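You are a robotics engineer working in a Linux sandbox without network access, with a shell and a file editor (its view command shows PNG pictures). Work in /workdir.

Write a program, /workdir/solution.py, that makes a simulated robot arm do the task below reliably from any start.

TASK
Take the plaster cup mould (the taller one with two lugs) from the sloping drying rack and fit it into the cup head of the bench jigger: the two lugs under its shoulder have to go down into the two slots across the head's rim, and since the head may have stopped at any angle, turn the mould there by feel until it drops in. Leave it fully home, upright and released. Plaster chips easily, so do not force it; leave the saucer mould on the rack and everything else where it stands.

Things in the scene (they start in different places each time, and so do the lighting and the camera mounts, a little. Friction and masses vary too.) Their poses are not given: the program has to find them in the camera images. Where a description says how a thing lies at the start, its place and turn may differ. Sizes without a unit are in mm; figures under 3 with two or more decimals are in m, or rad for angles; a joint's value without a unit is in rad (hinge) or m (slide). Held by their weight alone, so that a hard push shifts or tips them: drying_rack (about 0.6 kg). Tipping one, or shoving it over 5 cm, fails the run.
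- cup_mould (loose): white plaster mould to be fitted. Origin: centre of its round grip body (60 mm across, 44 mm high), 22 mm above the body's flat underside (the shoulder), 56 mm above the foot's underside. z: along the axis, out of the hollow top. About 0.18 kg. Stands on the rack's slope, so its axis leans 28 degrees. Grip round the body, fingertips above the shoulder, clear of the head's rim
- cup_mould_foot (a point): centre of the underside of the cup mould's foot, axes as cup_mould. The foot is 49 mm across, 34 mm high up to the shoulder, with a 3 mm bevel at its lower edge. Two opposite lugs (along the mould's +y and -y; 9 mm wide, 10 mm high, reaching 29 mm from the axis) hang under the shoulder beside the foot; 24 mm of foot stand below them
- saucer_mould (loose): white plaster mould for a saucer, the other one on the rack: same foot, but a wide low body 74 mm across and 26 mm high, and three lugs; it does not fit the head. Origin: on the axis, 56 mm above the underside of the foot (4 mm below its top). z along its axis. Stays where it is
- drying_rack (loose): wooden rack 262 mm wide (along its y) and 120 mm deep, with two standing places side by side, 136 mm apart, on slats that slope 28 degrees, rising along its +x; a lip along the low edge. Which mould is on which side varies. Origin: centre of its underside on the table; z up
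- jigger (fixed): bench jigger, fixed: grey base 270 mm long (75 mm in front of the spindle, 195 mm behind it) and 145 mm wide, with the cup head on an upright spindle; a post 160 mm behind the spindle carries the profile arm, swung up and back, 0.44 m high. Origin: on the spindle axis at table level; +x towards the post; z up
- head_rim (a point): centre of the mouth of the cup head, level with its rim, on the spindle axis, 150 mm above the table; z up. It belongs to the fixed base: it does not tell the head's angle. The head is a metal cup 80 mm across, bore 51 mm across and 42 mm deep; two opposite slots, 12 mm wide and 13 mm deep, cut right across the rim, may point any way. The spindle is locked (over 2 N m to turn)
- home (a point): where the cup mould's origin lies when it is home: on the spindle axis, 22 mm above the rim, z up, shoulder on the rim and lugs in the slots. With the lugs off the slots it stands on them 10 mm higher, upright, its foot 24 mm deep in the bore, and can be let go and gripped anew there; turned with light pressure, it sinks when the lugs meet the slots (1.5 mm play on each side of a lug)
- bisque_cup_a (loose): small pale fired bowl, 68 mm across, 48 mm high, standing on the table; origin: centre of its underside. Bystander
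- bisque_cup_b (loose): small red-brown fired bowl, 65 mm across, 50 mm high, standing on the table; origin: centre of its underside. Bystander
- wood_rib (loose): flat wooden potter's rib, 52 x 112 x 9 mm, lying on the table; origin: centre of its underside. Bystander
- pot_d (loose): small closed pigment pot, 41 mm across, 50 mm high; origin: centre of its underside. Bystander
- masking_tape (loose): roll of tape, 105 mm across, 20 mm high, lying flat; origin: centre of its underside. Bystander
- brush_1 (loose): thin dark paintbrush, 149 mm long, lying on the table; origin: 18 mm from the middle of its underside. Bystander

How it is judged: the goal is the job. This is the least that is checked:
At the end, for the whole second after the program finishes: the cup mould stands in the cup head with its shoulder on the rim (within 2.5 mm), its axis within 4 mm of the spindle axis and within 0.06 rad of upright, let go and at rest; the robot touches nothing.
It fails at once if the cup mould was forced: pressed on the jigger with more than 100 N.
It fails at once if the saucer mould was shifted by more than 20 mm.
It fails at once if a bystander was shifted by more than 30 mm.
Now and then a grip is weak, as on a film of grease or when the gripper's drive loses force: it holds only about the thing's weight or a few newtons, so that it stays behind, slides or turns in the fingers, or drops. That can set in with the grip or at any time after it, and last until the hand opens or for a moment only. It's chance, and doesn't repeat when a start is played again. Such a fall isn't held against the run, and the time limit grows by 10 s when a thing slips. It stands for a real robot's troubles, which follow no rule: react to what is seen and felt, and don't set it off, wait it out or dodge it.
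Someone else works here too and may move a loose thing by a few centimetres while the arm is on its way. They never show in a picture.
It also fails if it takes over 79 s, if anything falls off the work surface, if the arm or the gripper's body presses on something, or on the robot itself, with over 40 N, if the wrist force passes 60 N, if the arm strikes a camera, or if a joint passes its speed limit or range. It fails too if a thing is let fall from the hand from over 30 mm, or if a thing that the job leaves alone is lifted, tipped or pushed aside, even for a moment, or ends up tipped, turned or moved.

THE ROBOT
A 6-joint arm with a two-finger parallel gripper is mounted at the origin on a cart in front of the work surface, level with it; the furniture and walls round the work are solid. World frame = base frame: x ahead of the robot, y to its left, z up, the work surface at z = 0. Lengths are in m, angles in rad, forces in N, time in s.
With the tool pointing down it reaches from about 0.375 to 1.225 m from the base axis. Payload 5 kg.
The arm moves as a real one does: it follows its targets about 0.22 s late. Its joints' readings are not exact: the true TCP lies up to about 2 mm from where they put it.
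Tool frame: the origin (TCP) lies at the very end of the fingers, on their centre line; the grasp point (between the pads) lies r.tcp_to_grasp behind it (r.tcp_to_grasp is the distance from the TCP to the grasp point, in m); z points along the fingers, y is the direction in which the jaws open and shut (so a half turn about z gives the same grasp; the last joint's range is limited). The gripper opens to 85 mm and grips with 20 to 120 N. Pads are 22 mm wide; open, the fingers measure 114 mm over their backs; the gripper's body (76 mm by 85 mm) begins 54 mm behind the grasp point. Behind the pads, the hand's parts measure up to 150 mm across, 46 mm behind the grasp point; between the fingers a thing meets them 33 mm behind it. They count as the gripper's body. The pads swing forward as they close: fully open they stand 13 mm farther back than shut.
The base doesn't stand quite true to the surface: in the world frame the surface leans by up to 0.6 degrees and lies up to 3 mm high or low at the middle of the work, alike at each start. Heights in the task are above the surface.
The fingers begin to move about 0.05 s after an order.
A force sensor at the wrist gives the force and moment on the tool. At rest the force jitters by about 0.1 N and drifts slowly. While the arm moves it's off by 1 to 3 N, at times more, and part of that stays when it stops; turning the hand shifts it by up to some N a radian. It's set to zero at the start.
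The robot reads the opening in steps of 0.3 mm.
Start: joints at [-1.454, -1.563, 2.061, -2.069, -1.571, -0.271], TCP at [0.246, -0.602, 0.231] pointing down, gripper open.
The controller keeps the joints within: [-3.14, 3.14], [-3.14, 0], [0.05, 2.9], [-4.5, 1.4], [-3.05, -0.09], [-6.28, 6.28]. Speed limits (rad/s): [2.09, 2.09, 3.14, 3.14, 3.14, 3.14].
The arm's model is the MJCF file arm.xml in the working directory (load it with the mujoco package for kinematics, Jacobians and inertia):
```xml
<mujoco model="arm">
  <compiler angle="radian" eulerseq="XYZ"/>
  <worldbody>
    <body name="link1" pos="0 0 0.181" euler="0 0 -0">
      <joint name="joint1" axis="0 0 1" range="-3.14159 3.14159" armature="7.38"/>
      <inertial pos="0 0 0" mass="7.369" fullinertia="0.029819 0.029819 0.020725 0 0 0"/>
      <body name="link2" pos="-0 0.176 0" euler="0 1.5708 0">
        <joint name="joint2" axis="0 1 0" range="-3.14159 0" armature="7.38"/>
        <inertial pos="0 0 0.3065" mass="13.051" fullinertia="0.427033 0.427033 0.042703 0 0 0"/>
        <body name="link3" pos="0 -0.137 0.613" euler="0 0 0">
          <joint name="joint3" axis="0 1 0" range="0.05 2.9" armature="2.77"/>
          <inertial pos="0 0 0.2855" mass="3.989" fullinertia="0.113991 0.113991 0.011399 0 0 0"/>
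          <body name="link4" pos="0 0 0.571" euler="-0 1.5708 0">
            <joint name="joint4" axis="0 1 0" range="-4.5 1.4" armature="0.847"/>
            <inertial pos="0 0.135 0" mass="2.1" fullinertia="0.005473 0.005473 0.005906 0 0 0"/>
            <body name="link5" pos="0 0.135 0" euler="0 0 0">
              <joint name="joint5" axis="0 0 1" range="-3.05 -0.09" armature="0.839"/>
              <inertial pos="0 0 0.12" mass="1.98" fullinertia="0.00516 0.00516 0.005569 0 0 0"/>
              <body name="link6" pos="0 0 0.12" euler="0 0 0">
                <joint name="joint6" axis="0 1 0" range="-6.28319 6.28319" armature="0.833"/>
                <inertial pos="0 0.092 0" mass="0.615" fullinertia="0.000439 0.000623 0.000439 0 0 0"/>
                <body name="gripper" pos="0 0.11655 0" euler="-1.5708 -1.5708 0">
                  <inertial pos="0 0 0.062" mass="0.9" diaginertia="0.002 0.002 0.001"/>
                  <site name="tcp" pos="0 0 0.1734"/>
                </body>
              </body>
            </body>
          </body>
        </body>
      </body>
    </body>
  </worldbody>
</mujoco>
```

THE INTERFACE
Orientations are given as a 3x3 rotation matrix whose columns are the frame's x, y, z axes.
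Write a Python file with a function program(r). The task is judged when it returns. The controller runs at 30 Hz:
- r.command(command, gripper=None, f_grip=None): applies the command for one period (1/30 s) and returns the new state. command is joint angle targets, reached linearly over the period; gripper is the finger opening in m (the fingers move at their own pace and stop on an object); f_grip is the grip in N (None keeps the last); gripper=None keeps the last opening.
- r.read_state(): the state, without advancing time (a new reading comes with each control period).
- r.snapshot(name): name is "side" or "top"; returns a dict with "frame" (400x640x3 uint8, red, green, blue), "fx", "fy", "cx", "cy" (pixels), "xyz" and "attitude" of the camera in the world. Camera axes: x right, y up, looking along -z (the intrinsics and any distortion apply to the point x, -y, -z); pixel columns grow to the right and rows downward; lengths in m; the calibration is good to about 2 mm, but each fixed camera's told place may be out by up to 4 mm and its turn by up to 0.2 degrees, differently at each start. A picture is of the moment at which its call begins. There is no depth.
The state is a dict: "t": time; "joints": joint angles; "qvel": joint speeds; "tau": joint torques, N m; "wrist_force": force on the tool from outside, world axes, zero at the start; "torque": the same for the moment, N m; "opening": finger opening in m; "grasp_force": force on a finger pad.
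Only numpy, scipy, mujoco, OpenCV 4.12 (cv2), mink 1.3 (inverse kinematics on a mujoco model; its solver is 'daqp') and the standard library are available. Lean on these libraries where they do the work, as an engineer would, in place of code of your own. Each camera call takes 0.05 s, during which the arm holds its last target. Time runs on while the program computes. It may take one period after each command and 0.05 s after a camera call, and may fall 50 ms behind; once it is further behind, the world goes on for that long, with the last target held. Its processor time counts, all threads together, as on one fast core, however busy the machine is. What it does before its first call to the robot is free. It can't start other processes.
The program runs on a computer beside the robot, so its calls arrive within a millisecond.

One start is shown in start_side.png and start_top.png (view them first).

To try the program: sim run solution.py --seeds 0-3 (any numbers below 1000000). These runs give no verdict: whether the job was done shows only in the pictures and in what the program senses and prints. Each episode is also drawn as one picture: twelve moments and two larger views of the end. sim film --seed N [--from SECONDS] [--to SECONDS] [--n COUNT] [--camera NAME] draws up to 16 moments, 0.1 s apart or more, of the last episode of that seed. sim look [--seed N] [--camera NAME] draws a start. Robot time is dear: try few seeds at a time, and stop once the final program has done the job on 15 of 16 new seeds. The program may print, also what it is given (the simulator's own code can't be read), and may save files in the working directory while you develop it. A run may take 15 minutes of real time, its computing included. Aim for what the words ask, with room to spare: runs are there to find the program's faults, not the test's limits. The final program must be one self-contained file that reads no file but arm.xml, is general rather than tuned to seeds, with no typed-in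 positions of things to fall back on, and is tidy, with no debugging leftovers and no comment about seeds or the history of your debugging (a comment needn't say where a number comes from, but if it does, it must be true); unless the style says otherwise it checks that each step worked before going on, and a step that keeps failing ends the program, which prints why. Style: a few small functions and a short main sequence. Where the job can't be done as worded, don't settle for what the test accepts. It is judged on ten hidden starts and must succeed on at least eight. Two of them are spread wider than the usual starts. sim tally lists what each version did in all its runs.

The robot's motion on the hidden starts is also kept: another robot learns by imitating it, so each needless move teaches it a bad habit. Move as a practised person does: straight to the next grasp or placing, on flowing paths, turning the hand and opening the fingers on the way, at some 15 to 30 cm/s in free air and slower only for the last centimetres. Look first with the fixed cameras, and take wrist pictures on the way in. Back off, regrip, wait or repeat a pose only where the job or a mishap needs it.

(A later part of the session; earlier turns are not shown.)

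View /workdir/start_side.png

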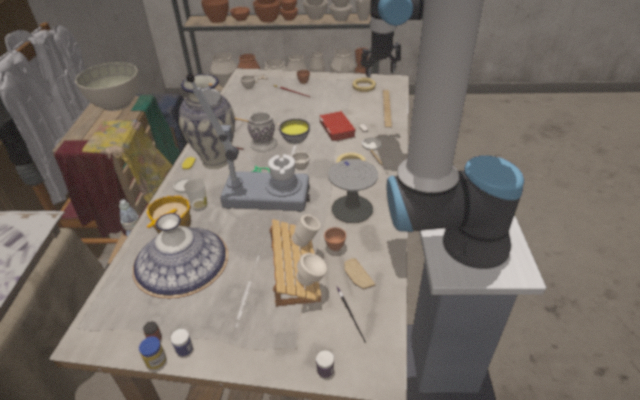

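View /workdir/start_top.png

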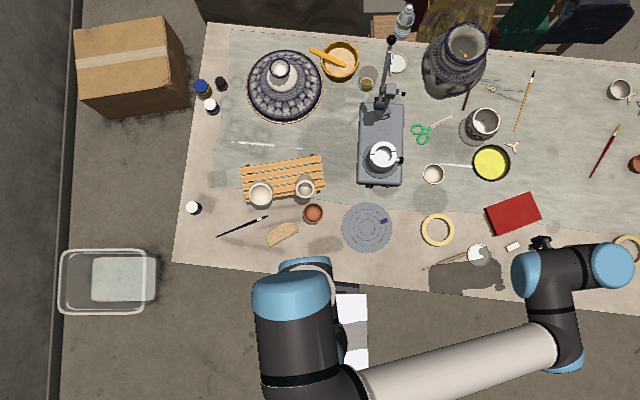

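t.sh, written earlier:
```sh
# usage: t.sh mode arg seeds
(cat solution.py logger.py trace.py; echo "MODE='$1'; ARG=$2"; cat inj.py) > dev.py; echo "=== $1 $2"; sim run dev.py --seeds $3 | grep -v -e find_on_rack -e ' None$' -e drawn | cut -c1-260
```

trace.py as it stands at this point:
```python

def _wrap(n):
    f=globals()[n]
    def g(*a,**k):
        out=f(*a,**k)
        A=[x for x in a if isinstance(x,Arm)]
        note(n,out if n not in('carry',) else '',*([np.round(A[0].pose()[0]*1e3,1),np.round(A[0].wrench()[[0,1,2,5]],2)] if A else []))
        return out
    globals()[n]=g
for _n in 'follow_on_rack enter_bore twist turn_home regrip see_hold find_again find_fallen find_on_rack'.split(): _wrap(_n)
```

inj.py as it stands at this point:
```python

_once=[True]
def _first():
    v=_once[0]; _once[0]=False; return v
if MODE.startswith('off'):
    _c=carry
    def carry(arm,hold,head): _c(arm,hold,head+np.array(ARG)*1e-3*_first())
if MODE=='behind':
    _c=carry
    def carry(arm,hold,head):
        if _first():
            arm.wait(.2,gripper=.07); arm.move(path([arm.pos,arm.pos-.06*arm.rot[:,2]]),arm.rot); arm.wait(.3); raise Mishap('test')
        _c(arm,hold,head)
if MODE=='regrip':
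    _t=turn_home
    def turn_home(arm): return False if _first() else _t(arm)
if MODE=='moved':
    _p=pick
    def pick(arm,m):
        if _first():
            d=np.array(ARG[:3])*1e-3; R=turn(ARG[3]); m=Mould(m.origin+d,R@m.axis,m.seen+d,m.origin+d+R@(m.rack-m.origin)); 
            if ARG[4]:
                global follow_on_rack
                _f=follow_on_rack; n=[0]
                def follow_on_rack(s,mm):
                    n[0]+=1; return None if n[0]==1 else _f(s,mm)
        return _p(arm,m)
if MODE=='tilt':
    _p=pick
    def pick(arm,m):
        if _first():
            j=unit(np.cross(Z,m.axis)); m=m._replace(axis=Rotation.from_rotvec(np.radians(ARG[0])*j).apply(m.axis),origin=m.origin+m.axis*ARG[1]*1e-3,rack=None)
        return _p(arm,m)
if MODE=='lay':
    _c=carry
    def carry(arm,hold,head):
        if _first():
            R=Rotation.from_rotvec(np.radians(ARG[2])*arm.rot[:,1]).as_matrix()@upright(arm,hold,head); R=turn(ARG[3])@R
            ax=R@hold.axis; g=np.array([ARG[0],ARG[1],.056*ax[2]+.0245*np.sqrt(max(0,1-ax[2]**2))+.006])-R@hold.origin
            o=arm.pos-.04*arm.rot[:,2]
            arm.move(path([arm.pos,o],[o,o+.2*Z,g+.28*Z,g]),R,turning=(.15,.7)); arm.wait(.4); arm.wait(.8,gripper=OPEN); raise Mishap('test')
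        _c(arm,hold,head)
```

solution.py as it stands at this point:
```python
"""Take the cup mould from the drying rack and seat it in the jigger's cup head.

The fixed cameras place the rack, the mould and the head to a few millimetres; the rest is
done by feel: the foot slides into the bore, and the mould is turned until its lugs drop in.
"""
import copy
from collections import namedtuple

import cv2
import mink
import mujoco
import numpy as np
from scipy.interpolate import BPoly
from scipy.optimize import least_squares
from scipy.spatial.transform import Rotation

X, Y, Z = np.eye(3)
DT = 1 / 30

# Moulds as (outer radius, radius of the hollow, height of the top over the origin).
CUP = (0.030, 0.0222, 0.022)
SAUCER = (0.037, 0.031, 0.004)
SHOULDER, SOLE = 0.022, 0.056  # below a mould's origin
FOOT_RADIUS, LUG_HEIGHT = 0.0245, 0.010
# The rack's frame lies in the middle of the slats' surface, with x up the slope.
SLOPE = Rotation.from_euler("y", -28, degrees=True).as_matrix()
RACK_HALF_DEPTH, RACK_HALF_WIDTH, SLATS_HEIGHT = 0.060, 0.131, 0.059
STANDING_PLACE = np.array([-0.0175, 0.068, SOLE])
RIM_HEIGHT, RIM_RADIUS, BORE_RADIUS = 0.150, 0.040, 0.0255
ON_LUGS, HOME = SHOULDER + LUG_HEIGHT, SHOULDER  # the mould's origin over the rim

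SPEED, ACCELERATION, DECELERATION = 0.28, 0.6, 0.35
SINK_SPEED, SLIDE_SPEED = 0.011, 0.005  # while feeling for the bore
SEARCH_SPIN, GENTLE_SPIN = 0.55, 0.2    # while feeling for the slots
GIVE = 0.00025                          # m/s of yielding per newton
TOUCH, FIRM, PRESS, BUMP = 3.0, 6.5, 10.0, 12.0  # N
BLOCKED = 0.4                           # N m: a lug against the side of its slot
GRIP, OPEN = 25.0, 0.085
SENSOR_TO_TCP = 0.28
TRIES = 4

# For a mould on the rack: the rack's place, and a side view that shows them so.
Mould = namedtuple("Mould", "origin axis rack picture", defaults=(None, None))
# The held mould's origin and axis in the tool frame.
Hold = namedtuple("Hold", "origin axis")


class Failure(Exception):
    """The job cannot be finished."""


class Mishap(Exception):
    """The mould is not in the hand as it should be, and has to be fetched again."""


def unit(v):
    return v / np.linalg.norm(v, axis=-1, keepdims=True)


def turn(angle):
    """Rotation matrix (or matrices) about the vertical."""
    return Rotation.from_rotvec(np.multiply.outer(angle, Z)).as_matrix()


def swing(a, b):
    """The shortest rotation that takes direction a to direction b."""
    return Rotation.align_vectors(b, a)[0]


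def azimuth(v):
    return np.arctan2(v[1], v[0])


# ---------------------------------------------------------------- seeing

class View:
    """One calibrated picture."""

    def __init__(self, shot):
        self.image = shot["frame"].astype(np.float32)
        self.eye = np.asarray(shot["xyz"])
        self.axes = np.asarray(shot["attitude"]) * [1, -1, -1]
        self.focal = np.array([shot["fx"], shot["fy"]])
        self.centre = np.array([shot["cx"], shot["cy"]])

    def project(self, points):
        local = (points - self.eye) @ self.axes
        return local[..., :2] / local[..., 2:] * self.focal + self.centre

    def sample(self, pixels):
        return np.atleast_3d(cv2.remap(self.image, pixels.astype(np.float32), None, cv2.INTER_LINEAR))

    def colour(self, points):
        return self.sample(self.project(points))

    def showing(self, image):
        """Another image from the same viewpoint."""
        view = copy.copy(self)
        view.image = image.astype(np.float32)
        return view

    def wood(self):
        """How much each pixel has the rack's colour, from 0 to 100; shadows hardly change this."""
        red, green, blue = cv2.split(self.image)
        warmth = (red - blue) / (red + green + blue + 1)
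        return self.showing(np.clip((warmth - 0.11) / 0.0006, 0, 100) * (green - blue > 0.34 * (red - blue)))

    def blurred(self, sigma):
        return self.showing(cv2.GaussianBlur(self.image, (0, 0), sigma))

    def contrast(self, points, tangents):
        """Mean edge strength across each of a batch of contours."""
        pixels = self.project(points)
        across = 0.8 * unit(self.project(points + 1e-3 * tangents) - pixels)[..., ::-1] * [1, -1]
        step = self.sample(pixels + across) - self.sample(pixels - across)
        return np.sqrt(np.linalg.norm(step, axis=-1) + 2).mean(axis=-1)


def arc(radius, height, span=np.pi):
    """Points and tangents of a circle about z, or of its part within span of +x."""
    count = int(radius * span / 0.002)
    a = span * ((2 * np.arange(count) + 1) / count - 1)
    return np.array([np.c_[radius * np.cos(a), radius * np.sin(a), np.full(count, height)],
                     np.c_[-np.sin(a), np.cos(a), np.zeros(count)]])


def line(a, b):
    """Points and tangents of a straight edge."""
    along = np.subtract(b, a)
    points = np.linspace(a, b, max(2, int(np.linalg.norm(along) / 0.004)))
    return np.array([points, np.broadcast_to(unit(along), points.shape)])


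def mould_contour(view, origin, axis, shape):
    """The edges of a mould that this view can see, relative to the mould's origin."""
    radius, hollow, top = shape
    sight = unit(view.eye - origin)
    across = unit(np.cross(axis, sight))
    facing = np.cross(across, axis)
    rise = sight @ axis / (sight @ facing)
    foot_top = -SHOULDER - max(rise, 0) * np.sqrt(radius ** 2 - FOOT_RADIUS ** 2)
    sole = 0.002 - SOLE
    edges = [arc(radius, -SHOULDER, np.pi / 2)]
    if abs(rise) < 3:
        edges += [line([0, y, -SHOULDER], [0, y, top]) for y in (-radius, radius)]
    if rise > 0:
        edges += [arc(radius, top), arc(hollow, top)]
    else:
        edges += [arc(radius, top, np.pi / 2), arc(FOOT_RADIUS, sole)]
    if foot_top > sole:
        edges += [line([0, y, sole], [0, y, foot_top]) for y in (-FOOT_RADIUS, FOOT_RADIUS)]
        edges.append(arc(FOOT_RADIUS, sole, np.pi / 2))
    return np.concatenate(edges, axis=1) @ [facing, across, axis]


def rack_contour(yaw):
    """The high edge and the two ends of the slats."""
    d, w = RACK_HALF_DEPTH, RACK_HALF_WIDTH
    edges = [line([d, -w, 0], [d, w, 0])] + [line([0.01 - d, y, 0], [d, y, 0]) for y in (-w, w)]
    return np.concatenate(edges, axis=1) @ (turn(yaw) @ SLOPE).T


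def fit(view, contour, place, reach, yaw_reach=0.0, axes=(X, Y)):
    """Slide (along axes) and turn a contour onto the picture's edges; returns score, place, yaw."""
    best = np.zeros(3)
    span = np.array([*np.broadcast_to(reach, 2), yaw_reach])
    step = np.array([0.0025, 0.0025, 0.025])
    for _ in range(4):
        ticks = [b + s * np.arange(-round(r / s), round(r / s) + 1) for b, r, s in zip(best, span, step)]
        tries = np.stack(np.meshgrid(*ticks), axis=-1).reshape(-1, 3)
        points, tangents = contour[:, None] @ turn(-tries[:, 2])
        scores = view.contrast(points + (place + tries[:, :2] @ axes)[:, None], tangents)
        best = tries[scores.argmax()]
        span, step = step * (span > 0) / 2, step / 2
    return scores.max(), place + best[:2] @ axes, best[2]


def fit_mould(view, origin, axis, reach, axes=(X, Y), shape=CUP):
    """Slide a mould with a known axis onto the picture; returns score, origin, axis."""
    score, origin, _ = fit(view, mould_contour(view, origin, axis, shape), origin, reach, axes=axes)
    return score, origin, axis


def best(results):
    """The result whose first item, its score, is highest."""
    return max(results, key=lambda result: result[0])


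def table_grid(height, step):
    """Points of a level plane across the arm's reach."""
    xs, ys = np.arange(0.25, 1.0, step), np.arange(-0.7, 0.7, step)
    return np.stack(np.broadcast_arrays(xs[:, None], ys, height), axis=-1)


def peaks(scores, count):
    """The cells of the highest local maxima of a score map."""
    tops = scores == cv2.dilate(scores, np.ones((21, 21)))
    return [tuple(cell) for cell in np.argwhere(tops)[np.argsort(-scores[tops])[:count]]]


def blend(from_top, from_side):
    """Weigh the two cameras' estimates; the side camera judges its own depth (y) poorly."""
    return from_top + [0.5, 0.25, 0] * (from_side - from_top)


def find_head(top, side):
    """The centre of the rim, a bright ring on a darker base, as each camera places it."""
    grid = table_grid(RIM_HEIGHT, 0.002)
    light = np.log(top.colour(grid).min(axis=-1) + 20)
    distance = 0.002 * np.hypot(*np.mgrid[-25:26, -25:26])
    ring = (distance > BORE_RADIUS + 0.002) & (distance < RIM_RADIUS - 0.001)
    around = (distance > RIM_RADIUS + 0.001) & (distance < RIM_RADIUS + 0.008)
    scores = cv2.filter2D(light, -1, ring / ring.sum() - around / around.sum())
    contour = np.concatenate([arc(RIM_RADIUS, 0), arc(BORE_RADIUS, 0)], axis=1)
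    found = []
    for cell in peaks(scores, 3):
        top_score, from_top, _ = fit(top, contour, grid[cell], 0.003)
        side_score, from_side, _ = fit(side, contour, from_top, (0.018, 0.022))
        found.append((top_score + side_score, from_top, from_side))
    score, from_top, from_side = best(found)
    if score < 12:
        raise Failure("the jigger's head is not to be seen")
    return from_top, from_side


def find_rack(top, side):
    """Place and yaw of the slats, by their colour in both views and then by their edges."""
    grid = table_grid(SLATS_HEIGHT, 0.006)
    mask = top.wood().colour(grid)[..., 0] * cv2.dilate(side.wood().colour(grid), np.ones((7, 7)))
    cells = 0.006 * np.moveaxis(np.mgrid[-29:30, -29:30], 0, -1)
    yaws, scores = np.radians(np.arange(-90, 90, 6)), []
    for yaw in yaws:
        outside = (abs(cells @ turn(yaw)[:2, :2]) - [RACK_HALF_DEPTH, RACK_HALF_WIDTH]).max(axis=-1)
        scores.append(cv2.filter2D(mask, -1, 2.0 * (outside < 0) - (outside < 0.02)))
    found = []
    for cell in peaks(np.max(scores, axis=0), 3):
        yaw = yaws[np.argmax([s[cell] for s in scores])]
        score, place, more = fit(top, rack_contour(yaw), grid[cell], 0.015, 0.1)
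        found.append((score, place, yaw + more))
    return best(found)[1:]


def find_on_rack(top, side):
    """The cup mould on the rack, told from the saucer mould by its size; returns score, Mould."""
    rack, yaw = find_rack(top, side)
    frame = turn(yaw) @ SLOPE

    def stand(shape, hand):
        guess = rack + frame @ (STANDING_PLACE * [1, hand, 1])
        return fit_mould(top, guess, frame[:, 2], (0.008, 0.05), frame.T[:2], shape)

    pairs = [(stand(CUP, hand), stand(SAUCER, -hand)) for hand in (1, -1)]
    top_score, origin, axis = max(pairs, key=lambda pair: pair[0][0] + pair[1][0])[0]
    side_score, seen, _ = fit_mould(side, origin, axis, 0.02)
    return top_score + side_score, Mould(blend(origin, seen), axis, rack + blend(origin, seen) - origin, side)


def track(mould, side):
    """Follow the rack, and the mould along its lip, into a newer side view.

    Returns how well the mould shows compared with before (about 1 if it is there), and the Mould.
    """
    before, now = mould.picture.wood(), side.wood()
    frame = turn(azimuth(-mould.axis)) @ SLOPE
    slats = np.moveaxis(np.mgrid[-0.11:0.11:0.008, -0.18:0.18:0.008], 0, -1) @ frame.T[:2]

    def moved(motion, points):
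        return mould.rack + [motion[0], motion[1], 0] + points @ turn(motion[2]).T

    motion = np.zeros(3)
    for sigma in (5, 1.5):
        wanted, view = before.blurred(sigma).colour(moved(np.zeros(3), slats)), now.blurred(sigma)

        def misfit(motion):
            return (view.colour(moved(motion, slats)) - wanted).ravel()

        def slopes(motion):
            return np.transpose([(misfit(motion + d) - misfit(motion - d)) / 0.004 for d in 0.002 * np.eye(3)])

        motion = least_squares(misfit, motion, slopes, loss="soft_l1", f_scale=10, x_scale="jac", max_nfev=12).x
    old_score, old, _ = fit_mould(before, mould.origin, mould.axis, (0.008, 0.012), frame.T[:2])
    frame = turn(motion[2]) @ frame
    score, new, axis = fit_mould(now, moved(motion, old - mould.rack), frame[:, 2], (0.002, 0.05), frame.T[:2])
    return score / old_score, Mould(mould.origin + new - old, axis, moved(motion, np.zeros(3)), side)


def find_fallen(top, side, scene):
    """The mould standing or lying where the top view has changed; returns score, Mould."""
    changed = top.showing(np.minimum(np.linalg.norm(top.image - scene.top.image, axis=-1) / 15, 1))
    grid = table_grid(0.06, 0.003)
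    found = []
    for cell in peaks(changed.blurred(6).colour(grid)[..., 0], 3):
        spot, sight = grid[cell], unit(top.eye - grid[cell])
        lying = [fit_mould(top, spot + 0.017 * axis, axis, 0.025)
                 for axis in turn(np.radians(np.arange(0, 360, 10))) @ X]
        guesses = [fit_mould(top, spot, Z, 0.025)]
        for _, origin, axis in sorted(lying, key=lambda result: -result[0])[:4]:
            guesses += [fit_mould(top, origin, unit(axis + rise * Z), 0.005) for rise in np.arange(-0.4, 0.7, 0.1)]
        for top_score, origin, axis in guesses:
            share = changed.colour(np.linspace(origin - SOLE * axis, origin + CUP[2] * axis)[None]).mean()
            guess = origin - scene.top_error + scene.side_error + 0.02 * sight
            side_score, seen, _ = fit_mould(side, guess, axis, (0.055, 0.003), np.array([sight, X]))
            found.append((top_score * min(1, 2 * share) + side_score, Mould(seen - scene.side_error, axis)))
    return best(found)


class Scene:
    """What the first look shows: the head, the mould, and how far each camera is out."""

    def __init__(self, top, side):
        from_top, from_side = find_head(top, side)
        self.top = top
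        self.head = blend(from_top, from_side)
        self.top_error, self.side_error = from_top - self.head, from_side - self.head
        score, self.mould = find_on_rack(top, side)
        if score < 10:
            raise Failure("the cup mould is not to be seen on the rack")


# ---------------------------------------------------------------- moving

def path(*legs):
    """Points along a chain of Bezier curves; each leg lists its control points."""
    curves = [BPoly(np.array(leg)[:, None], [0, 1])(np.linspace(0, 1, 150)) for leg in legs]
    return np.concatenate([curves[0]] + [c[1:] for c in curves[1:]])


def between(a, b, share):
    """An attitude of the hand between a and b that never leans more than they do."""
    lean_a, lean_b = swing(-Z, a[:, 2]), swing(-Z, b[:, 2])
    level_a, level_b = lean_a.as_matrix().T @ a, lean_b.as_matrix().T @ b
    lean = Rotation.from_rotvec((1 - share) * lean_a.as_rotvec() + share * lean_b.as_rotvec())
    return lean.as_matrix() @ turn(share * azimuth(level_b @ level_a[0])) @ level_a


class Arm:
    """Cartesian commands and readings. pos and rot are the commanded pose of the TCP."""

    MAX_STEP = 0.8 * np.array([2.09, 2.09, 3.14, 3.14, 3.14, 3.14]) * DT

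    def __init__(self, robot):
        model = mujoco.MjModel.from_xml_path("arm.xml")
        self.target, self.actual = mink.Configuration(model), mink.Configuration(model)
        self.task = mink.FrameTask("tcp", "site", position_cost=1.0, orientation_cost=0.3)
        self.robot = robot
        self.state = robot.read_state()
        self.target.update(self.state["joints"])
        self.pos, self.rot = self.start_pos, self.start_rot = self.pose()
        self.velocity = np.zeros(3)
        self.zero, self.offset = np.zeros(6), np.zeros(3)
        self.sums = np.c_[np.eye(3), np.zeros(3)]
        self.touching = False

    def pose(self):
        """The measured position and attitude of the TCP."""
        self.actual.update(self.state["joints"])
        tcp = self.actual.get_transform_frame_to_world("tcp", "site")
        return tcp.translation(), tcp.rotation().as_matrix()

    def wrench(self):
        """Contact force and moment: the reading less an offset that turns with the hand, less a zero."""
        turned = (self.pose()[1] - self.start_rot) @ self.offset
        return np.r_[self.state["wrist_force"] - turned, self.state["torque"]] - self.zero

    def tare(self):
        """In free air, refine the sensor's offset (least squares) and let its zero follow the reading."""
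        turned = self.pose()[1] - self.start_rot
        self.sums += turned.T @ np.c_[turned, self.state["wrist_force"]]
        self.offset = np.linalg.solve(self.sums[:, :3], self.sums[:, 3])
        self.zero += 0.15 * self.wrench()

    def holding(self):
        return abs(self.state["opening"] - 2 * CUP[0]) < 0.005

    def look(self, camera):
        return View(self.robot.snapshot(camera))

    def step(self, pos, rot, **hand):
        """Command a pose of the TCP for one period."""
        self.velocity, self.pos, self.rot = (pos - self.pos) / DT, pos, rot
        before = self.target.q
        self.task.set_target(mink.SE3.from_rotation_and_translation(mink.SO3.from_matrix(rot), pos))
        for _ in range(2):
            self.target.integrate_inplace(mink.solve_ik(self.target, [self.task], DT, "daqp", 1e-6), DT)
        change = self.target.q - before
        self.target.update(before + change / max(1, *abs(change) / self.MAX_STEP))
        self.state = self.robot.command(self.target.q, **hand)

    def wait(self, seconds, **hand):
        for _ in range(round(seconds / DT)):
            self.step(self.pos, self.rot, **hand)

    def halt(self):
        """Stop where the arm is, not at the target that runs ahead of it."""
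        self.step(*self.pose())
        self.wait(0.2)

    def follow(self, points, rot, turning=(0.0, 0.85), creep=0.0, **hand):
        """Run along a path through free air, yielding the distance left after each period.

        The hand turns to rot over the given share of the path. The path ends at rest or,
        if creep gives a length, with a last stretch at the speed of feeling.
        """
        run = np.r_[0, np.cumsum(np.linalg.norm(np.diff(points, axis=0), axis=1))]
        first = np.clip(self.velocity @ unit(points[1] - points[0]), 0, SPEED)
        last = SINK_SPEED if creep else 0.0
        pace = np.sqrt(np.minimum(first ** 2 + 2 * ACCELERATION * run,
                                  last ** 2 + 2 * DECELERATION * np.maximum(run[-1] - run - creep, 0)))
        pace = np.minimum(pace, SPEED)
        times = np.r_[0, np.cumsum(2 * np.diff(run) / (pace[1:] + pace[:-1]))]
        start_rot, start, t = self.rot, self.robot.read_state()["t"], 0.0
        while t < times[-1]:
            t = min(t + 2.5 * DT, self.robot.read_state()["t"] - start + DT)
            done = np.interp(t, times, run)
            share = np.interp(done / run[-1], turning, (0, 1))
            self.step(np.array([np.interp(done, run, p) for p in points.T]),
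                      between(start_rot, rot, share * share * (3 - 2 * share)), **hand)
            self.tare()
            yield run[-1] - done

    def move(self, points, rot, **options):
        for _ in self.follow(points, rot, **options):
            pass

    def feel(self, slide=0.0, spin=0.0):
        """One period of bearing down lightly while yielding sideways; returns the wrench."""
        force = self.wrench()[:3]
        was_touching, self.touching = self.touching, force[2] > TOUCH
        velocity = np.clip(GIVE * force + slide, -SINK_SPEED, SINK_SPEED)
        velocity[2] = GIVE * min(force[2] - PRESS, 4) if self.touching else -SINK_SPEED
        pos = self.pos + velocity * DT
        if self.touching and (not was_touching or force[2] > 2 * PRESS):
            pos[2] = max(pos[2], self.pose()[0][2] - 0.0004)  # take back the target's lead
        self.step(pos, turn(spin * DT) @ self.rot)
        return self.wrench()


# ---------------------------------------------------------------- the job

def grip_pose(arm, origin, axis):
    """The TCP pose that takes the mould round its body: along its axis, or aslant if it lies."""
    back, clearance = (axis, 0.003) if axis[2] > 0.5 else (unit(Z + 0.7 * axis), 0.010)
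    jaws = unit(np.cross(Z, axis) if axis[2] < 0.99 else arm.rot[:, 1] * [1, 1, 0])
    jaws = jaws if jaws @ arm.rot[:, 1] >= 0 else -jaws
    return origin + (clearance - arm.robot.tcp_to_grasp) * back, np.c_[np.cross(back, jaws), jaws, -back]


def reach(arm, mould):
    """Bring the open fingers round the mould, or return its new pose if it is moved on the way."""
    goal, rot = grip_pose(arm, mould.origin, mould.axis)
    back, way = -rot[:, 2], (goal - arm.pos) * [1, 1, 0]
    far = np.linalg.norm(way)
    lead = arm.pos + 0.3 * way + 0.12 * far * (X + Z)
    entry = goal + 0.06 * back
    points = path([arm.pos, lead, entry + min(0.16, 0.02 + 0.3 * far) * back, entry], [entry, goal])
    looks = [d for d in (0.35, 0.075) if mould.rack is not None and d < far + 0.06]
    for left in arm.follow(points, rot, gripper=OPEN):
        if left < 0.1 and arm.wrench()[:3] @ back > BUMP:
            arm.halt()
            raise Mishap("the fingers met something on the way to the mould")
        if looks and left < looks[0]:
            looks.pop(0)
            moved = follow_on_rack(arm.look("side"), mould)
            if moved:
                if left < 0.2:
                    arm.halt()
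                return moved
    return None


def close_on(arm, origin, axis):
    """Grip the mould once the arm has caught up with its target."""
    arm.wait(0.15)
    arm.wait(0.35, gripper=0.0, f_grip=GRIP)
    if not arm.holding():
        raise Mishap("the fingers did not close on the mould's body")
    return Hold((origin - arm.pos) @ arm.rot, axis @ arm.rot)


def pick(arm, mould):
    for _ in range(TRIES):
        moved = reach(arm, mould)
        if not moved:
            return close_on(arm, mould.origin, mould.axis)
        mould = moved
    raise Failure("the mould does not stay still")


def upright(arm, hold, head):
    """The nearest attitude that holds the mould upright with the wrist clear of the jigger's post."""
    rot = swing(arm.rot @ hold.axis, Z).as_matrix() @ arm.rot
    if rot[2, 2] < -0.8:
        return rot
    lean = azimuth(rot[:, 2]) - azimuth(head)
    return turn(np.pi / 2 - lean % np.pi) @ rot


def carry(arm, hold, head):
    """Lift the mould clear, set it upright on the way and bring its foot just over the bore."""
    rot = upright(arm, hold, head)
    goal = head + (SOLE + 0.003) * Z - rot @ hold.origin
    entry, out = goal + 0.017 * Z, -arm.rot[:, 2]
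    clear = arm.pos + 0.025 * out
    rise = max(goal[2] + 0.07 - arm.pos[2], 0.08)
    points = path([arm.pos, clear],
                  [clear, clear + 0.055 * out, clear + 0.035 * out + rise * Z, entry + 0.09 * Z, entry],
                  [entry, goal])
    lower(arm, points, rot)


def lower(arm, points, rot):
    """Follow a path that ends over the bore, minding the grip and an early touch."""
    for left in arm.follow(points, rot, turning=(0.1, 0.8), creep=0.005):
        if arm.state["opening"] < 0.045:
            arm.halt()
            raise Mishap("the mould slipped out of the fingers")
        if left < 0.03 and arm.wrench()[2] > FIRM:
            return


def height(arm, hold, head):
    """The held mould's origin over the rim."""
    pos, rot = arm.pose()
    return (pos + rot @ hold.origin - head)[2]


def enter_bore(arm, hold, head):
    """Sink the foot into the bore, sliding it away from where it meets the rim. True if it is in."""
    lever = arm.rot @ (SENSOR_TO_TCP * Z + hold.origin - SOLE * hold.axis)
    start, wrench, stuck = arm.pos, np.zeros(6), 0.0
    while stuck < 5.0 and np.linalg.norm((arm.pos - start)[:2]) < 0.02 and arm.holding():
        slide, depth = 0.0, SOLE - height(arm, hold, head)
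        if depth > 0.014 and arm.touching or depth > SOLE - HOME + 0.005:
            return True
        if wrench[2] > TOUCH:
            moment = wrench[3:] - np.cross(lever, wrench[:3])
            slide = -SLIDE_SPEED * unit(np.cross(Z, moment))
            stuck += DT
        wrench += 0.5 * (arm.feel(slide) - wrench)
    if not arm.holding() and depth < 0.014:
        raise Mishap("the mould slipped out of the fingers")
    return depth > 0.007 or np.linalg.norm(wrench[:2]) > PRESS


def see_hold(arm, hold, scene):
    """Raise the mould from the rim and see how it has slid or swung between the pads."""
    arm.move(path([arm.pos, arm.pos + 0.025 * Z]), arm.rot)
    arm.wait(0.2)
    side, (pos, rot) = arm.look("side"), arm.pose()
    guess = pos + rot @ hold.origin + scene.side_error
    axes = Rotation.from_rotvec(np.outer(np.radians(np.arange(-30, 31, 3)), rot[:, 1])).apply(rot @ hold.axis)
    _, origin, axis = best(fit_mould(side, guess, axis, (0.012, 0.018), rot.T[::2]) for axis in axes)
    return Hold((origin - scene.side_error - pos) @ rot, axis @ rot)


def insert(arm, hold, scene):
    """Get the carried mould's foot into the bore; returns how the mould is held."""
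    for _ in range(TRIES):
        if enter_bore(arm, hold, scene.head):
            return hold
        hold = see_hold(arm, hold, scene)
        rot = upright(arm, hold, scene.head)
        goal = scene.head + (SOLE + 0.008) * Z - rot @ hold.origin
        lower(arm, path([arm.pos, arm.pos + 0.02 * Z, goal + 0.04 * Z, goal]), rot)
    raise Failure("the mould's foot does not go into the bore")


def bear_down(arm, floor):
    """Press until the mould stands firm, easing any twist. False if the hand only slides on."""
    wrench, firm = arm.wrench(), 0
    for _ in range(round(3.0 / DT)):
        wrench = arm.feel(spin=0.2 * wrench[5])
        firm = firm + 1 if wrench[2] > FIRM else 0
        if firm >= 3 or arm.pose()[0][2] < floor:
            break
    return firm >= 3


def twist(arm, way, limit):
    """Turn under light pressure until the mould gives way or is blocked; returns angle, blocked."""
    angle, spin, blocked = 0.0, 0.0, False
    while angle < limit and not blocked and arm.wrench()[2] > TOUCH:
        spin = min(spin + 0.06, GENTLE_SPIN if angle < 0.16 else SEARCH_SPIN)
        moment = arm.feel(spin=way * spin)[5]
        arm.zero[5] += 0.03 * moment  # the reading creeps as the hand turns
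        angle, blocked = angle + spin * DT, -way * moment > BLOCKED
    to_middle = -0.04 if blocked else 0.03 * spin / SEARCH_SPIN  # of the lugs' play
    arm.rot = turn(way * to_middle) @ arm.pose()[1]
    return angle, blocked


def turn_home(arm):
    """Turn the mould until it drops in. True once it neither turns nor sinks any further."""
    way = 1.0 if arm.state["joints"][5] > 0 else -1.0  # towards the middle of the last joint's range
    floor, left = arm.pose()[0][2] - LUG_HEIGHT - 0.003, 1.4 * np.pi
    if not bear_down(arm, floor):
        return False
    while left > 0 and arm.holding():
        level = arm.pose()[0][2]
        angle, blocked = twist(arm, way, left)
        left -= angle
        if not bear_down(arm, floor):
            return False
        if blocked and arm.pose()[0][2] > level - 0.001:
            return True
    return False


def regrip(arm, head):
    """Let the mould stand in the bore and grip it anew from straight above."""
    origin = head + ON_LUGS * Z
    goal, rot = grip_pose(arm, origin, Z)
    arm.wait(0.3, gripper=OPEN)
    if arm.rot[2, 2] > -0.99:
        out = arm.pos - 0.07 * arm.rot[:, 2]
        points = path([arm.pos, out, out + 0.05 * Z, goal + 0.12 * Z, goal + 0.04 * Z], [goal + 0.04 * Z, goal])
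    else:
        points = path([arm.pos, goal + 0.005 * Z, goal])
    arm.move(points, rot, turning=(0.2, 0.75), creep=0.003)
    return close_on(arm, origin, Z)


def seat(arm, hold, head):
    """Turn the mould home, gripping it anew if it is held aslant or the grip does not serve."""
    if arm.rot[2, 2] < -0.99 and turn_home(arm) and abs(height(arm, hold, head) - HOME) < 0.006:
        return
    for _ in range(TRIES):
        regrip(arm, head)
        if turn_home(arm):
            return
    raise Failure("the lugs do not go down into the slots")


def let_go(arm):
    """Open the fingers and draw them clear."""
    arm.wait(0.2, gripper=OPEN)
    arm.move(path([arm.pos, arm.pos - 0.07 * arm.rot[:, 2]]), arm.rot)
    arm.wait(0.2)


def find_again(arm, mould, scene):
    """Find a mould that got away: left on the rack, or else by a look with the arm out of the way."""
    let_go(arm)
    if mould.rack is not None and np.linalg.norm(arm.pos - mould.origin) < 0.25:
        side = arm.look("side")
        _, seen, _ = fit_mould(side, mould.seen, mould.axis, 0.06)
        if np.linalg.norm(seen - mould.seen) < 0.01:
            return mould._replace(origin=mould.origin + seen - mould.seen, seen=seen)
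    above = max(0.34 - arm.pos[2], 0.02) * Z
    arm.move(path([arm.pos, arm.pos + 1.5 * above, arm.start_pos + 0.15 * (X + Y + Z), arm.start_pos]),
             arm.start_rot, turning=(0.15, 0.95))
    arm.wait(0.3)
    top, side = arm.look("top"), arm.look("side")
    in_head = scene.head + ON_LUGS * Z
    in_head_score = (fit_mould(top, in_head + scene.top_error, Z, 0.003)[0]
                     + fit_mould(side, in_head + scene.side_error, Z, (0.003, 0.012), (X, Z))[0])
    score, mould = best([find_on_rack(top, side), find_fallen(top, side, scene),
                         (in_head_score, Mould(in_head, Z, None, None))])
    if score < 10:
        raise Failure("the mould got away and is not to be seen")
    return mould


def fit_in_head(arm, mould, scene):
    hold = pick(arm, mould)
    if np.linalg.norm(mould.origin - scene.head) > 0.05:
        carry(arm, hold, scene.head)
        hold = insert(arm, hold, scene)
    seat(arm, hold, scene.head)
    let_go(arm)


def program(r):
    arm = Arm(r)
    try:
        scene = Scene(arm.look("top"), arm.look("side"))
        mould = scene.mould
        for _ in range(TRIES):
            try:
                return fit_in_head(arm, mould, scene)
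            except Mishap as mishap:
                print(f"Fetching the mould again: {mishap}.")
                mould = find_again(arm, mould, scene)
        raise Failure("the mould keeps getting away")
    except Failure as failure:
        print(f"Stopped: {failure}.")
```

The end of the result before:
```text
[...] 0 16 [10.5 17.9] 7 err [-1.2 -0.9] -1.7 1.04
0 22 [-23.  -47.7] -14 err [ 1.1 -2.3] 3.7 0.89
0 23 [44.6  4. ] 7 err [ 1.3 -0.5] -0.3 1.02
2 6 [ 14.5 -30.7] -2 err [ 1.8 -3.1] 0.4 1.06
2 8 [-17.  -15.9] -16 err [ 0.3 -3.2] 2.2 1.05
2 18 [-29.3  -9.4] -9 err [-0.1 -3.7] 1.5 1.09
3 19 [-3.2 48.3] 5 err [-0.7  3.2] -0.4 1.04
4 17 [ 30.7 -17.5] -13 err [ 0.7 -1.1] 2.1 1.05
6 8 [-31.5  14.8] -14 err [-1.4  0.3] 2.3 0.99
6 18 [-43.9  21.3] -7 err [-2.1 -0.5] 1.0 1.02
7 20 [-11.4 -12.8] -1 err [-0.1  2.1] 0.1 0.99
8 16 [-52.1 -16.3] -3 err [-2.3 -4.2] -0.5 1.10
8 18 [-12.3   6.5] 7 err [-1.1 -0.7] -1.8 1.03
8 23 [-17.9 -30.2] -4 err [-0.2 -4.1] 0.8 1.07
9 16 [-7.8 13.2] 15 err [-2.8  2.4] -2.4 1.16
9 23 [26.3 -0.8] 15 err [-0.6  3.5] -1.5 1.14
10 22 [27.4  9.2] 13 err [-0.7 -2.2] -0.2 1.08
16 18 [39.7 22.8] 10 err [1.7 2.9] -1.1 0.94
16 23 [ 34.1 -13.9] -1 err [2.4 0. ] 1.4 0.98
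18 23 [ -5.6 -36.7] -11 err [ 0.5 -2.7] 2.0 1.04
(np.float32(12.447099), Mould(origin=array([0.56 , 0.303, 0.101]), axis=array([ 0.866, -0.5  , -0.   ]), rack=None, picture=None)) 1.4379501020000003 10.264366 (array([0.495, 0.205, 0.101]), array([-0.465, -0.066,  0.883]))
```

```bash
cd /workdir; python - <<'E'
s=open('solution.py').read()
def sub(a,b,new):
    global s
    i=s.index(a); j=s.index(b,i); s=s[:i]+new+s[j:]
sub('def track(','class Scene','''def rack_motion(before, now, rack, frame):
    """The shift and turn (x, y, yaw) that carry the rack from one wood view to another."""
    slats = np.moveaxis(np.mgrid[-0.11:0.11:0.008, -0.18:0.18:0.008], 0, -1) @ frame.T[:2]
    motion = np.zeros(3)
    for sigma in (5, 1.5):
        wanted, view = before.blurred(sigma).colour(rack + slats), now.blurred(sigma)

        def misfit(m):
            return (view.colour(rack + [m[0], m[1], 0] + slats @ turn(m[2]).T) - wanted).ravel()

        def slopes(m):
            return np.transpose([(misfit(m + d) - misfit(m - d)) / 0.004 for d in 0.002 * np.eye(3)])

        motion = least_squares(misfit, motion, slopes, loss="soft_l1", f_scale=10, x_scale="jac", max_nfev=12).x
    return motion


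def track(mould, side):
    """Follow the rack, and the mould along its lip, into a newer side view; returns misfit, Mould."""
    before, now = mould.picture.wood(), side.wood()
    frame = turn(azimuth(-mould.axis)) @ SLOPE
    x, y, yaw = rack_motion(before, now, mould.rack, frame)
    rack, turned = mould.rack + [x, y, 0], turn(yaw) @ frame
    lip = np.arange(-0.05, 0.05, 0.001)[:, None] * turned[:, 1]
    origins = rack + turn(yaw) @ (mould.origin - mould.rack) + lip
    foot = np.mgrid[-0.04:0.041:0.004, -0.085:-0.02:0.004].reshape(2, -1).T
    patch, new_patch = (foot @ [unit(np.cross(axis, side.eye - mould.origin)), axis]
                        for axis in (mould.axis, turned[:, 2]))
    misfits = abs(now.colour(origins[:, None] + new_patch) - before.colour((mould.origin + patch)[None]))
    misfits = misfits.mean(axis=(1, 2))
    return misfits.min(), Mould(origins[misfits.argmin()], turned[:, 2], rack, side)


def find_fallen(top, side, scene):
    """The mould standing or lying where the top view has changed; returns score, Mould."""
    change = np.minimum(np.linalg.norm(top.image - scene.top.image, axis=-1) / 15, 1)
    changed = top.showing(change * (top.wood().image < 50))
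    grid = table_grid(0.06, 0.003)
    found = []
    for cell in peaks(changed.blurred(6).colour(grid)[..., 0], 3):
        spot, sight = grid[cell], unit(top.eye - grid[cell])
        lying = [fit_mould(top, spot + 0.017 * axis, axis, 0.025)
                 for axis in turn(np.radians(np.arange(0, 360, 10))) @ X]
        guesses = [fit_mould(top, spot, Z, 0.025)]
        for _, origin, axis in sorted(lying, key=lambda result: -result[0])[:4]:
            guesses += [fit_mould(top, origin, unit(axis + rise * Z), 0.005) for rise in np.arange(-0.4, 0.7, 0.1)]
        for top_score, origin, axis in guesses:
            share = changed.colour(np.linspace(origin - SOLE * axis, origin + CUP[2] * axis)[None]).mean()
            guess = origin - scene.top_error + scene.side_error + 0.02 * sight
            side_score, seen, _ = fit_mould(side, guess, axis, (0.055, 0.003), np.array([sight, X]))
            found.append((top_score * min(1, 1.5 * share) + side_score, Mould(seen - scene.side_error, axis)))
    return best(found)


''')
open('solution.py','w').write(s)
E
OMP_NUM_THREADS=1 python t2.py
```

```text
no move
663900.pkl ['2.7: 1.04 [0.  0.1] 0.0', '3.0: 1.15 [0.1 0.1] 0.0', '3.3: 0.99 [0.  0.1] 0.0'] 16ms
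120963.pkl ['2.8: 0.43 [ 0. -0.] 0.0', '3.1: 0.44 [-0.  0.] -0.0', '3.4: 0.53 [-0. -0.] -0.0'] 14ms
459707.pkl ['3.3: 0.70 [-0.  0.] 0.0', '3.7: 0.91 [-0.  0.] 0.0', '3.9: 0.97 [-0.   0.1] 0.0'] 15ms
998882.pkl ['3.0: 1.74 [0. 0.] 0.0', '3.3: 2.39 [0.1 0.1] 0.0', '3.5: 2.27 [0.1 0. ] 0.0'] 13ms
443996.pkl ['2.9: 1.80 [-0.1  0. ] -0.0', '3.2: 1.88 [0.  0.1] 0.0', '3.5: 1.58 [-0.   0.1] 0.0'] 14ms
463512.pkl ['3.6: 0.90 [-0. -0.] 0.0', '6.7: 44.46 [ 16.4 -31. ] -0.0', '6.9: 44.49 [ 13.2 -24.8] 0.0'] 15ms
918449.pkl ['3.6: 0.84 [0. 0.] 0.0', '6.6: 42.06 [-2.3  5.5] 0.1', '6.8: 42.05 [-4.8 13.1] 0.0'] 16ms
056719.pkl ['3.9: 1.06 [-0.   0.1] 0.0', '6.7: 48.55 [ 0.1 -0.9] -0.0', '7.0: 48.94 [-0.1  0.1] -0.0'] 17ms
166355.pkl ['3.8: 1.24 [-0.   0.1] 0.0', '6.7: 46.73 [  5.4 -15. ] -0.0', '7.0: 46.92 [  9.5 -26.3] -0.0'] 14ms
840108.pkl ['3.2: 0.65 [ 0. -0.] 0.0', '3.5: 0.68 [0. 0.] 0.0', '6.7: 29.48 [ 24.5 -43.8] -0.2'] 15ms
017130.pkl ['2.5: 1.67 [-0.  0.] -0.0', '3.5: 1.78 [0. 0.] 0.0'] 13ms
963826.pkl ['3.0: 0.83 [-0.  0.] 0.0', '4.0: 0.94 [-0.   0.1] 0.0'] 15ms
813796.pkl ['2.5: 1.68 [-0. -0.] -0.0', '3.4: 1.65 [0. 0.] -0.0'] 13ms
218561.pkl ['2.6: 0.63 [0. 0.] 0.0', '3.6: 0.76 [ 0. -0.] 0.0'] 15ms
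502200.pkl ['2.2: 2.43 [ 0. -0.] 0.0', '3.1: 2.75 [-0.  -0.1] 0.0'] 17ms
703284.pkl ['2.1: 1.91 [ 0.1 -0. ] 0.0', '3.0: 1.98 [ 0. -0.] 0.0'] 14ms
927833.pkl ['2.1: 1.72 [ 0. -0.] -0.0', '3.0: 1.38 [-0. -0.] -0.0', '6.7: 2.03 [-0.2  0.9] -0.0'] 18ms
865925.pkl ['2.5: 0.51 [ 0. -0.] 0.0', '3.5: 0.60 [-0. -0.] 0.0'] 15ms
984736.pkl ['2.6: 1.18 [-0.   0.1] -0.0', '3.6: 1.68 [-0.1  0.1] -0.0', '6.8: 15.34 [ 22.1 -18.8] 3.4'] 20ms
494425.pkl [] 260ms
pairs
0 9 [18.3  4.8] -8 err [ 1.9 -3.4] 3.1 10.77
0 16 [10.5 17.9] 7 err [-2.3 -1.5] -1.7 2.98
0 22 [-23.  -47.7] -14 err [ 3.1 -1.1] 3.7 16.43
0 23 [44.6  4. ] 7 err [ 0.3 -1.8] -0.3 2.92
2 6 [ 14.5 -30.7] -2 err [ 1.7 -3.4] 0.4 2.99
2 8 [-17.  -15.9] -16 err [1.2 0.5] 2.2 4.55
2 18 [-29.3  -9.4] -9 err [-0.9 -3. ] 1.5 4.29
3 19 [-3.2 48.3] 5 err [1.6 5.6] -0.4 8.74
4 17 [ 30.7 -17.5] -13 err [0.1 0.7] 2.1 7.56
6 8 [-31.5  14.8] -14 err [-0.9  3.3] 2.3 3.90
6 18 [-43.9  21.3] -7 err [-2.4 -0.6] 1.0 3.70
7 20 [-11.4 -12.8] -1 err [0.8 2.3] 0.1 3.61
8 16 [-52.1 -16.3] -3 err [-2.2 -3.7] -0.5 3.59
8 18 [-12.3   6.5] 7 err [-1.8 -4. ] -1.8 3.37
8 23 [-17.9 -30.2] -4 err [ 0.5 -4.9] 0.8 3.27
9 16 [-7.8 13.2] 15 err [-2.6  0.1] -2.4 8.54
9 23 [26.3 -0.8] 15 err [-0.1 -1.3] -1.5 8.85
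10 22 [27.4  9.2] 13 err [ 1.5 -6.4] -0.2 17.00
16 18 [39.7 22.8] 10 err [-0.5  1.7] -1.1 3.30
16 23 [ 34.1 -13.9] -1 err [ 2.3 -0.5] 1.4 1.40
18 23 [ -5.6 -36.7] -11 err [ 1.4 -1.6] 2.0 2.74
(np.float32(13.048101), Mould(origin=array([0.502, 0.348, 0.033]), axis=array([ 0.34 , -0.935, -0.1  ]), rack=None, picture=None)) 1.6444764440000004 10.264366 (array([0.495, 0.205, 0.101]), array([-0.465, -0.066,  0.883]))
```

```bash
cd /workdir; python - <<'E'
s=open('solution.py').read()
def sub(a,b,new):
    global s
    i=s.index(a); j=s.index(b,i); s=s[:i]+new+s[j:]
def rep(a,b):
    global s
    assert a in s,a; s=s.replace(a,b)
rep('''            moved = follow_on_rack(arm.look("side"), mould)
            if moved:
''','''            misfit, moved = track(mould, arm.look("side"))
            if misfit < 25 and np.linalg.norm(moved.origin - mould.origin) > 0.003:
''')
sub('    points = path([arm.pos, clear],','def bear_down','''    points = path([arm.pos, clear],
                  [clear, clear + 0.055 * out, clear + 0.035 * out + rise * Z, entry + 0.09 * Z, entry],
                  [entry, goal])
    for left in arm.follow(points, rot, turning=(0.1, 0.8), creep=0.005):
        if arm.state["opening"] < 0.045:
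            arm.halt()
            raise Mishap("the mould slipped out of the fingers")
        if left < 0.03 and arm.wrench()[2] > FIRM:
            return


def held_origin(arm, hold):
    pos, rot = arm.pose()
    return pos + rot @ hold.origin


def enter_bore(arm, hold, head):
    """Sink the foot into the bore, sliding it away from where it meets the rim.

    A mould that has turned in the fingers wedges part way; it is then drawn towards the axis.
    """
    lever = arm.rot @ (SENSOR_TO_TCP * Z + hold.origin - SOLE * hold.axis)
    wrench, patience = np.zeros(6), 7.0
    while True:
        to_axis = head + SOLE * Z - held_origin(arm, hold)
        slide, depth = 0.0, to_axis[2]
        if depth > (0.018 if arm.touching else SOLE - HOME + 0.005):
            return
        if arm.state["opening"] < 0.045:
            raise Mishap("the mould slipped out of the fingers")
        if patience < 0 or np.linalg.norm(to_axis[:2]) > 0.025:
            if depth > 0.008 or np.linalg.norm(wrench[:2]) > PRESS:
                return
            raise Failure("the mould's foot does not go into the bore")
        if wrench[2] > TOUCH:
            away_from_contact = np.cross(wrench[3:] - np.cross(lever, wrench[:3]), Z)
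            slide = SLIDE_SPEED * unit(to_axis * [1, 1, 0] if depth > 0.008 else away_from_contact)
            patience -= DT
        wrench += 0.5 * (arm.feel(slide) - wrench)


''')
rep('''def regrip(arm, head):
    """Let the mould stand in the bore and grip it anew from straight above."""
    origin = head + ON_LUGS * Z
''','''def regrip(arm, hold, head):
    """Let the mould stand in the bore and grip it anew from straight above."""
    origin = np.r_[held_origin(arm, hold)[:2], head[2] + ON_LUGS]
''')
sub('    if arm.rot[2, 2] < -0.99 and turn_home','        if turn_home','''    if arm.rot[2, 2] < -0.99 and turn_home(arm) and abs(held_origin(arm, hold)[2] - head[2] - HOME) < 0.006:
        return
    for _ in range(TRIES):
        hold = regrip(arm, hold, head)
''')
sub('        side = arm.look("side")\n        _, seen','    above =','''        misfit, mould = track(mould, arm.look("side"))
        if misfit < 8:
            return mould
''')
rep("Mould(in_head, Z, None, None)","Mould(in_head, Z)")
rep("hold = insert(arm, hold, scene)","enter_bore(arm, hold, scene.head)")
open('solution.py','w').write(s)
t=open('trace.py').read().replace("follow_on_rack ","track ").replace("see_hold ","").replace("note(n,out if n not in('carry',) else ''","note(n,(out[0],out[1][:2]) if n in('track','find_fallen','find_on_rack') else out[:2] if n=='find_again' else out")
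open('trace.py','w').write(t)
t=open('inj.py').read()
i=t.index("if MODE=='moved'"); j=t.index("if MODE=='tilt'")
t=t[:i]+'''if MODE=='moved':
    _p=pick; _tr=track; _n=[0]; _true=[]
    def pick(arm,m):
        if _first():
            _true.append(m); d=np.array(ARG[:3])*1e-3; m=m._replace(origin=m.origin+d,axis=turn(ARG[3])@m.axis)
        return _p(arm,m)
    def track(m,s):
        _n[0]+=1
        return (0,m) if _n[0]<=ARG[4] else _tr(_true[0] if _n[0]==ARG[4]+1 else m,s)
'''+t[j:]
open('inj.py','w').write(t)
E
sed -i "s/ -e ' None\$'//" t.sh
sh t.sh moved "(25,-25,0,.15,1)" 14; sh t.sh tilt "(14,4)" 15; sh t.sh lay "(.62,.0,45,0)" 7;  sh t.sh lay "(.63,.03,-45,1.0)" 20
```

```text
=== moved (25,-25,0,.15,1)
seed 14: ran (19.32 s, 0.2 s of it while the program computed)
  peaks (forces smoothed over 0.04 s; joint_speed as a share of its limit): {'wrist_N': 12.32, 'joint_speed': 0.4}
  printed:
    3.67 track (np.float32(1.6713638), (array([0.4944, 0.205 , 0.1011]), array([-0.4648, -0.0657,  0.8829])))
    4.52 track (np.float32(1.2291567), (array([0.4945, 0.205 , 0.1011]), array([-0.4648, -0.0658,  0.8829])))
    11.82 enter_bore None [ 548.7 -200.   168.5] [-1.81  1.32 12.74 -0.  ]
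    15.02 twist (1.3653333333333322, np.False_) [ 548.8 -199.7  168.1] [ 0.06 -0.16  1.76 -0.03]
    16.68 twist (0.10533333333333335, np.True_) [ 549.  -200.3  158.8] [ 2.46 -6.36  3.46  0.67]
    16.82 turn_home True [ 549.  -200.3  158.7] [ 0.27 -2.87  8.2  -0.01]
    /workdir/logs/1799222544567046385.pkl
1 run
=== tilt (14,4)
seed 15: ran (33.27 s, 0.17 s of it while the program computed)
  peaks (forces smoothed over 0.04 s; joint_speed as a share of its limit): {'wrist_N': 20.74, 'joint_speed': 0.8}
  printed:
    20.77 enter_bore None [ 551.6 -140.5  176.8] [ 8.12 -1.56  5.12  0.  ]
    23.44 twist (0.5586666666666663, np.True_) [ 551.4 -142.8  175.2] [ -8.63 -10.03   8.02   0.42]
    23.98 twist (0.07866666666666668, np.True_) [ 550.8 -143.1  174.9] [-0.91  1.24  8.33  0.4 ]
    24.07 turn_home True [ 550.8 -143.2  174.9] [-2.02  0.63  8.62 -0.56]
    25.31 regrip Hold(origin=array([-0.    , -0.    , -0.0157]), axis=array([-0., -0., -1.])) [ 550.9 -143.2  166.6] [-0.57 -0.15  3.78 -0.03]
    28.74 twist (1.3653333333333322, np.False_) [ 545.6 -145.6  166.2] [-5.52 -3.   -0.54 -0.13]
    30.21 twist (0.05866666666666667, np.True_) [ 544.9 -146.5  156.8] [-0.22 -5.28  2.62  0.76]
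    30.77 turn_home True [ 544.9 -146.6  156.6] [-2.49  0.89  9.39 -0.16]
    /workdir/logs/1799222585046141206.pkl
1 run
=== lay (.62,.0,45,0)
seed 7: ran (36.71 s, 2.08 s of it while the program computed)
  peaks (forces smoothed over 0.04 s; joint_speed as a share of its limit): {'wrist_N': 16.23, 'joint_speed': 0.72}
  printed:
    2.88 track (np.float32(0.87246317), (array([0.4052, 0.2708, 0.1007]), array([-0.4403, -0.1629,  0.8829])))
    3.89 track (np.float32(1.4871943), (array([0.4052, 0.2709, 0.1007]), array([-0.4402, -0.1632,  0.8829])))
    Fetching the mould again: test.
    16.18 find_fallen (np.float32(13.954949), (array([ 0.5764, -0.0136,  0.0315]), array([-0.9397, -0.342 , -0.    ])))
    16.18 find_again (array([ 0.5764, -0.0136,  0.0315]), array([-0.9397, -0.342 , -0.    ])) [ 246.4 -601.1  231.9] [-0.03  0.12  0.93  0.  ]
    26.24 enter_bore None [ 561.1 -190.7  179. ] [-3.53  0.76 13.   -0.72]
    28.61 regrip Hold(origin=array([-0.    , -0.    , -0.0157]), axis=array([-0., -0., -1.])) [ 563.6 -184.1  166.7] [ 0.89  0.51  3.65 -0.01]
    32.04 twist (0.6503333333333329, np.False_) [ 563.8 -183.9  153.8] [ 3.01 -3.08 -0.65 -0.02]
    32.08 turn_home False [ 563.8 -183.9  153.7] [ 4.04 -4.17 -0.95 -0.01]
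    33.44 regrip Hold(origin=array([-0.    , -0.    , -0.0157]), axis=array([-0., -0., -1.])) [ 564.  -184.1  166.6] [ 0.6  -0.31  2.76 -0.01]
    34.11 twist (0.08533333333333334, np.True_) [ 563.9 -184.3  166.5] [-6.2  -1.37 11.8   0.72]
    34.21 turn_home True [ 563.9 -184.3  166.5] [-5.41 -1.72 11.44  0.92]
    /workdir/logs/1799222644576391680.pkl
1 run
=== lay (.63,.03,-45,1.0)
seed 20: ran (56.78 s, 7.47 s of it while the program computed)
  peaks (forces smoothed over 0.04 s; joint_speed as a share of its limit): {'wrist_N': 11.56, 'joint_speed': 0.65}
  printed:
    2.85 track (np.float32(2.633851), (array([0.394 , 0.258 , 0.1007]), array([-0.4443, -0.1517,  0.8829])))
    3.83 track (np.float32(1.3057764), (array([0.394 , 0.258 , 0.1007]), array([-0.4442, -0.152 ,  0.8829])))
    Fetching the mould again: test.
    16.31 find_fallen (np.float32(12.135771), (array([0.4168, 0.337 , 0.1192]), array([0.4903, 0.8492, 0.1961])))
    16.31 find_again (array([0.4168, 0.337 , 0.1192]), array([0.4903, 0.8492, 0.1961])) [ 246.3 -601.2  231.8] [ 0.45  0.65  1.04 -0.01]
    Fetching the mould again: the fingers did not close on the mould's body.
    29.30 find_fallen (np.float32(12.030573), (array([0.4168, 0.3367, 0.1192]), array([0.4903, 0.8492, 0.1961])))
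    29.30 find_again (array([0.4168, 0.3367, 0.1192]), array([0.4903, 0.8492, 0.1961])) [ 246.4 -601.1  231.9] [-0.17  0.48  0.05  0.  ]
    Fetching the mould again: the fingers did not close on the mould's body.
    42.35 find_fallen (np.float32(11.974201), (array([0.4173, 0.3363, 0.1207]), array([0.4903, 0.8492, 0.1961])))
    42.35 find_again (array([0.4173, 0.3363, 0.1207]), array([0.4903, 0.8492, 0.1961])) [ 246.4 -601.1  231.9] [0.25 0.17 0.3  0.01]
    Fetching the mould again: the fingers did not close on the mould's body.
    55.48 find_fallen (np.float32(11.998683), (array([0.417 , 0.3365, 0.1201]), array([0.4903, 0.8492, 0.1961])))
    55.48 find_again (array([0.417 , 0.3365, 0.1201]), array([0.4903, 0.8492, 0.1961])) [ 246.4 -601.1  231.9] [0.25 0.76 0.04 0.01]
    Stopped: the mould keeps getting away.
    /workdir/logs/1799222707612592509.pkl
1 run
```

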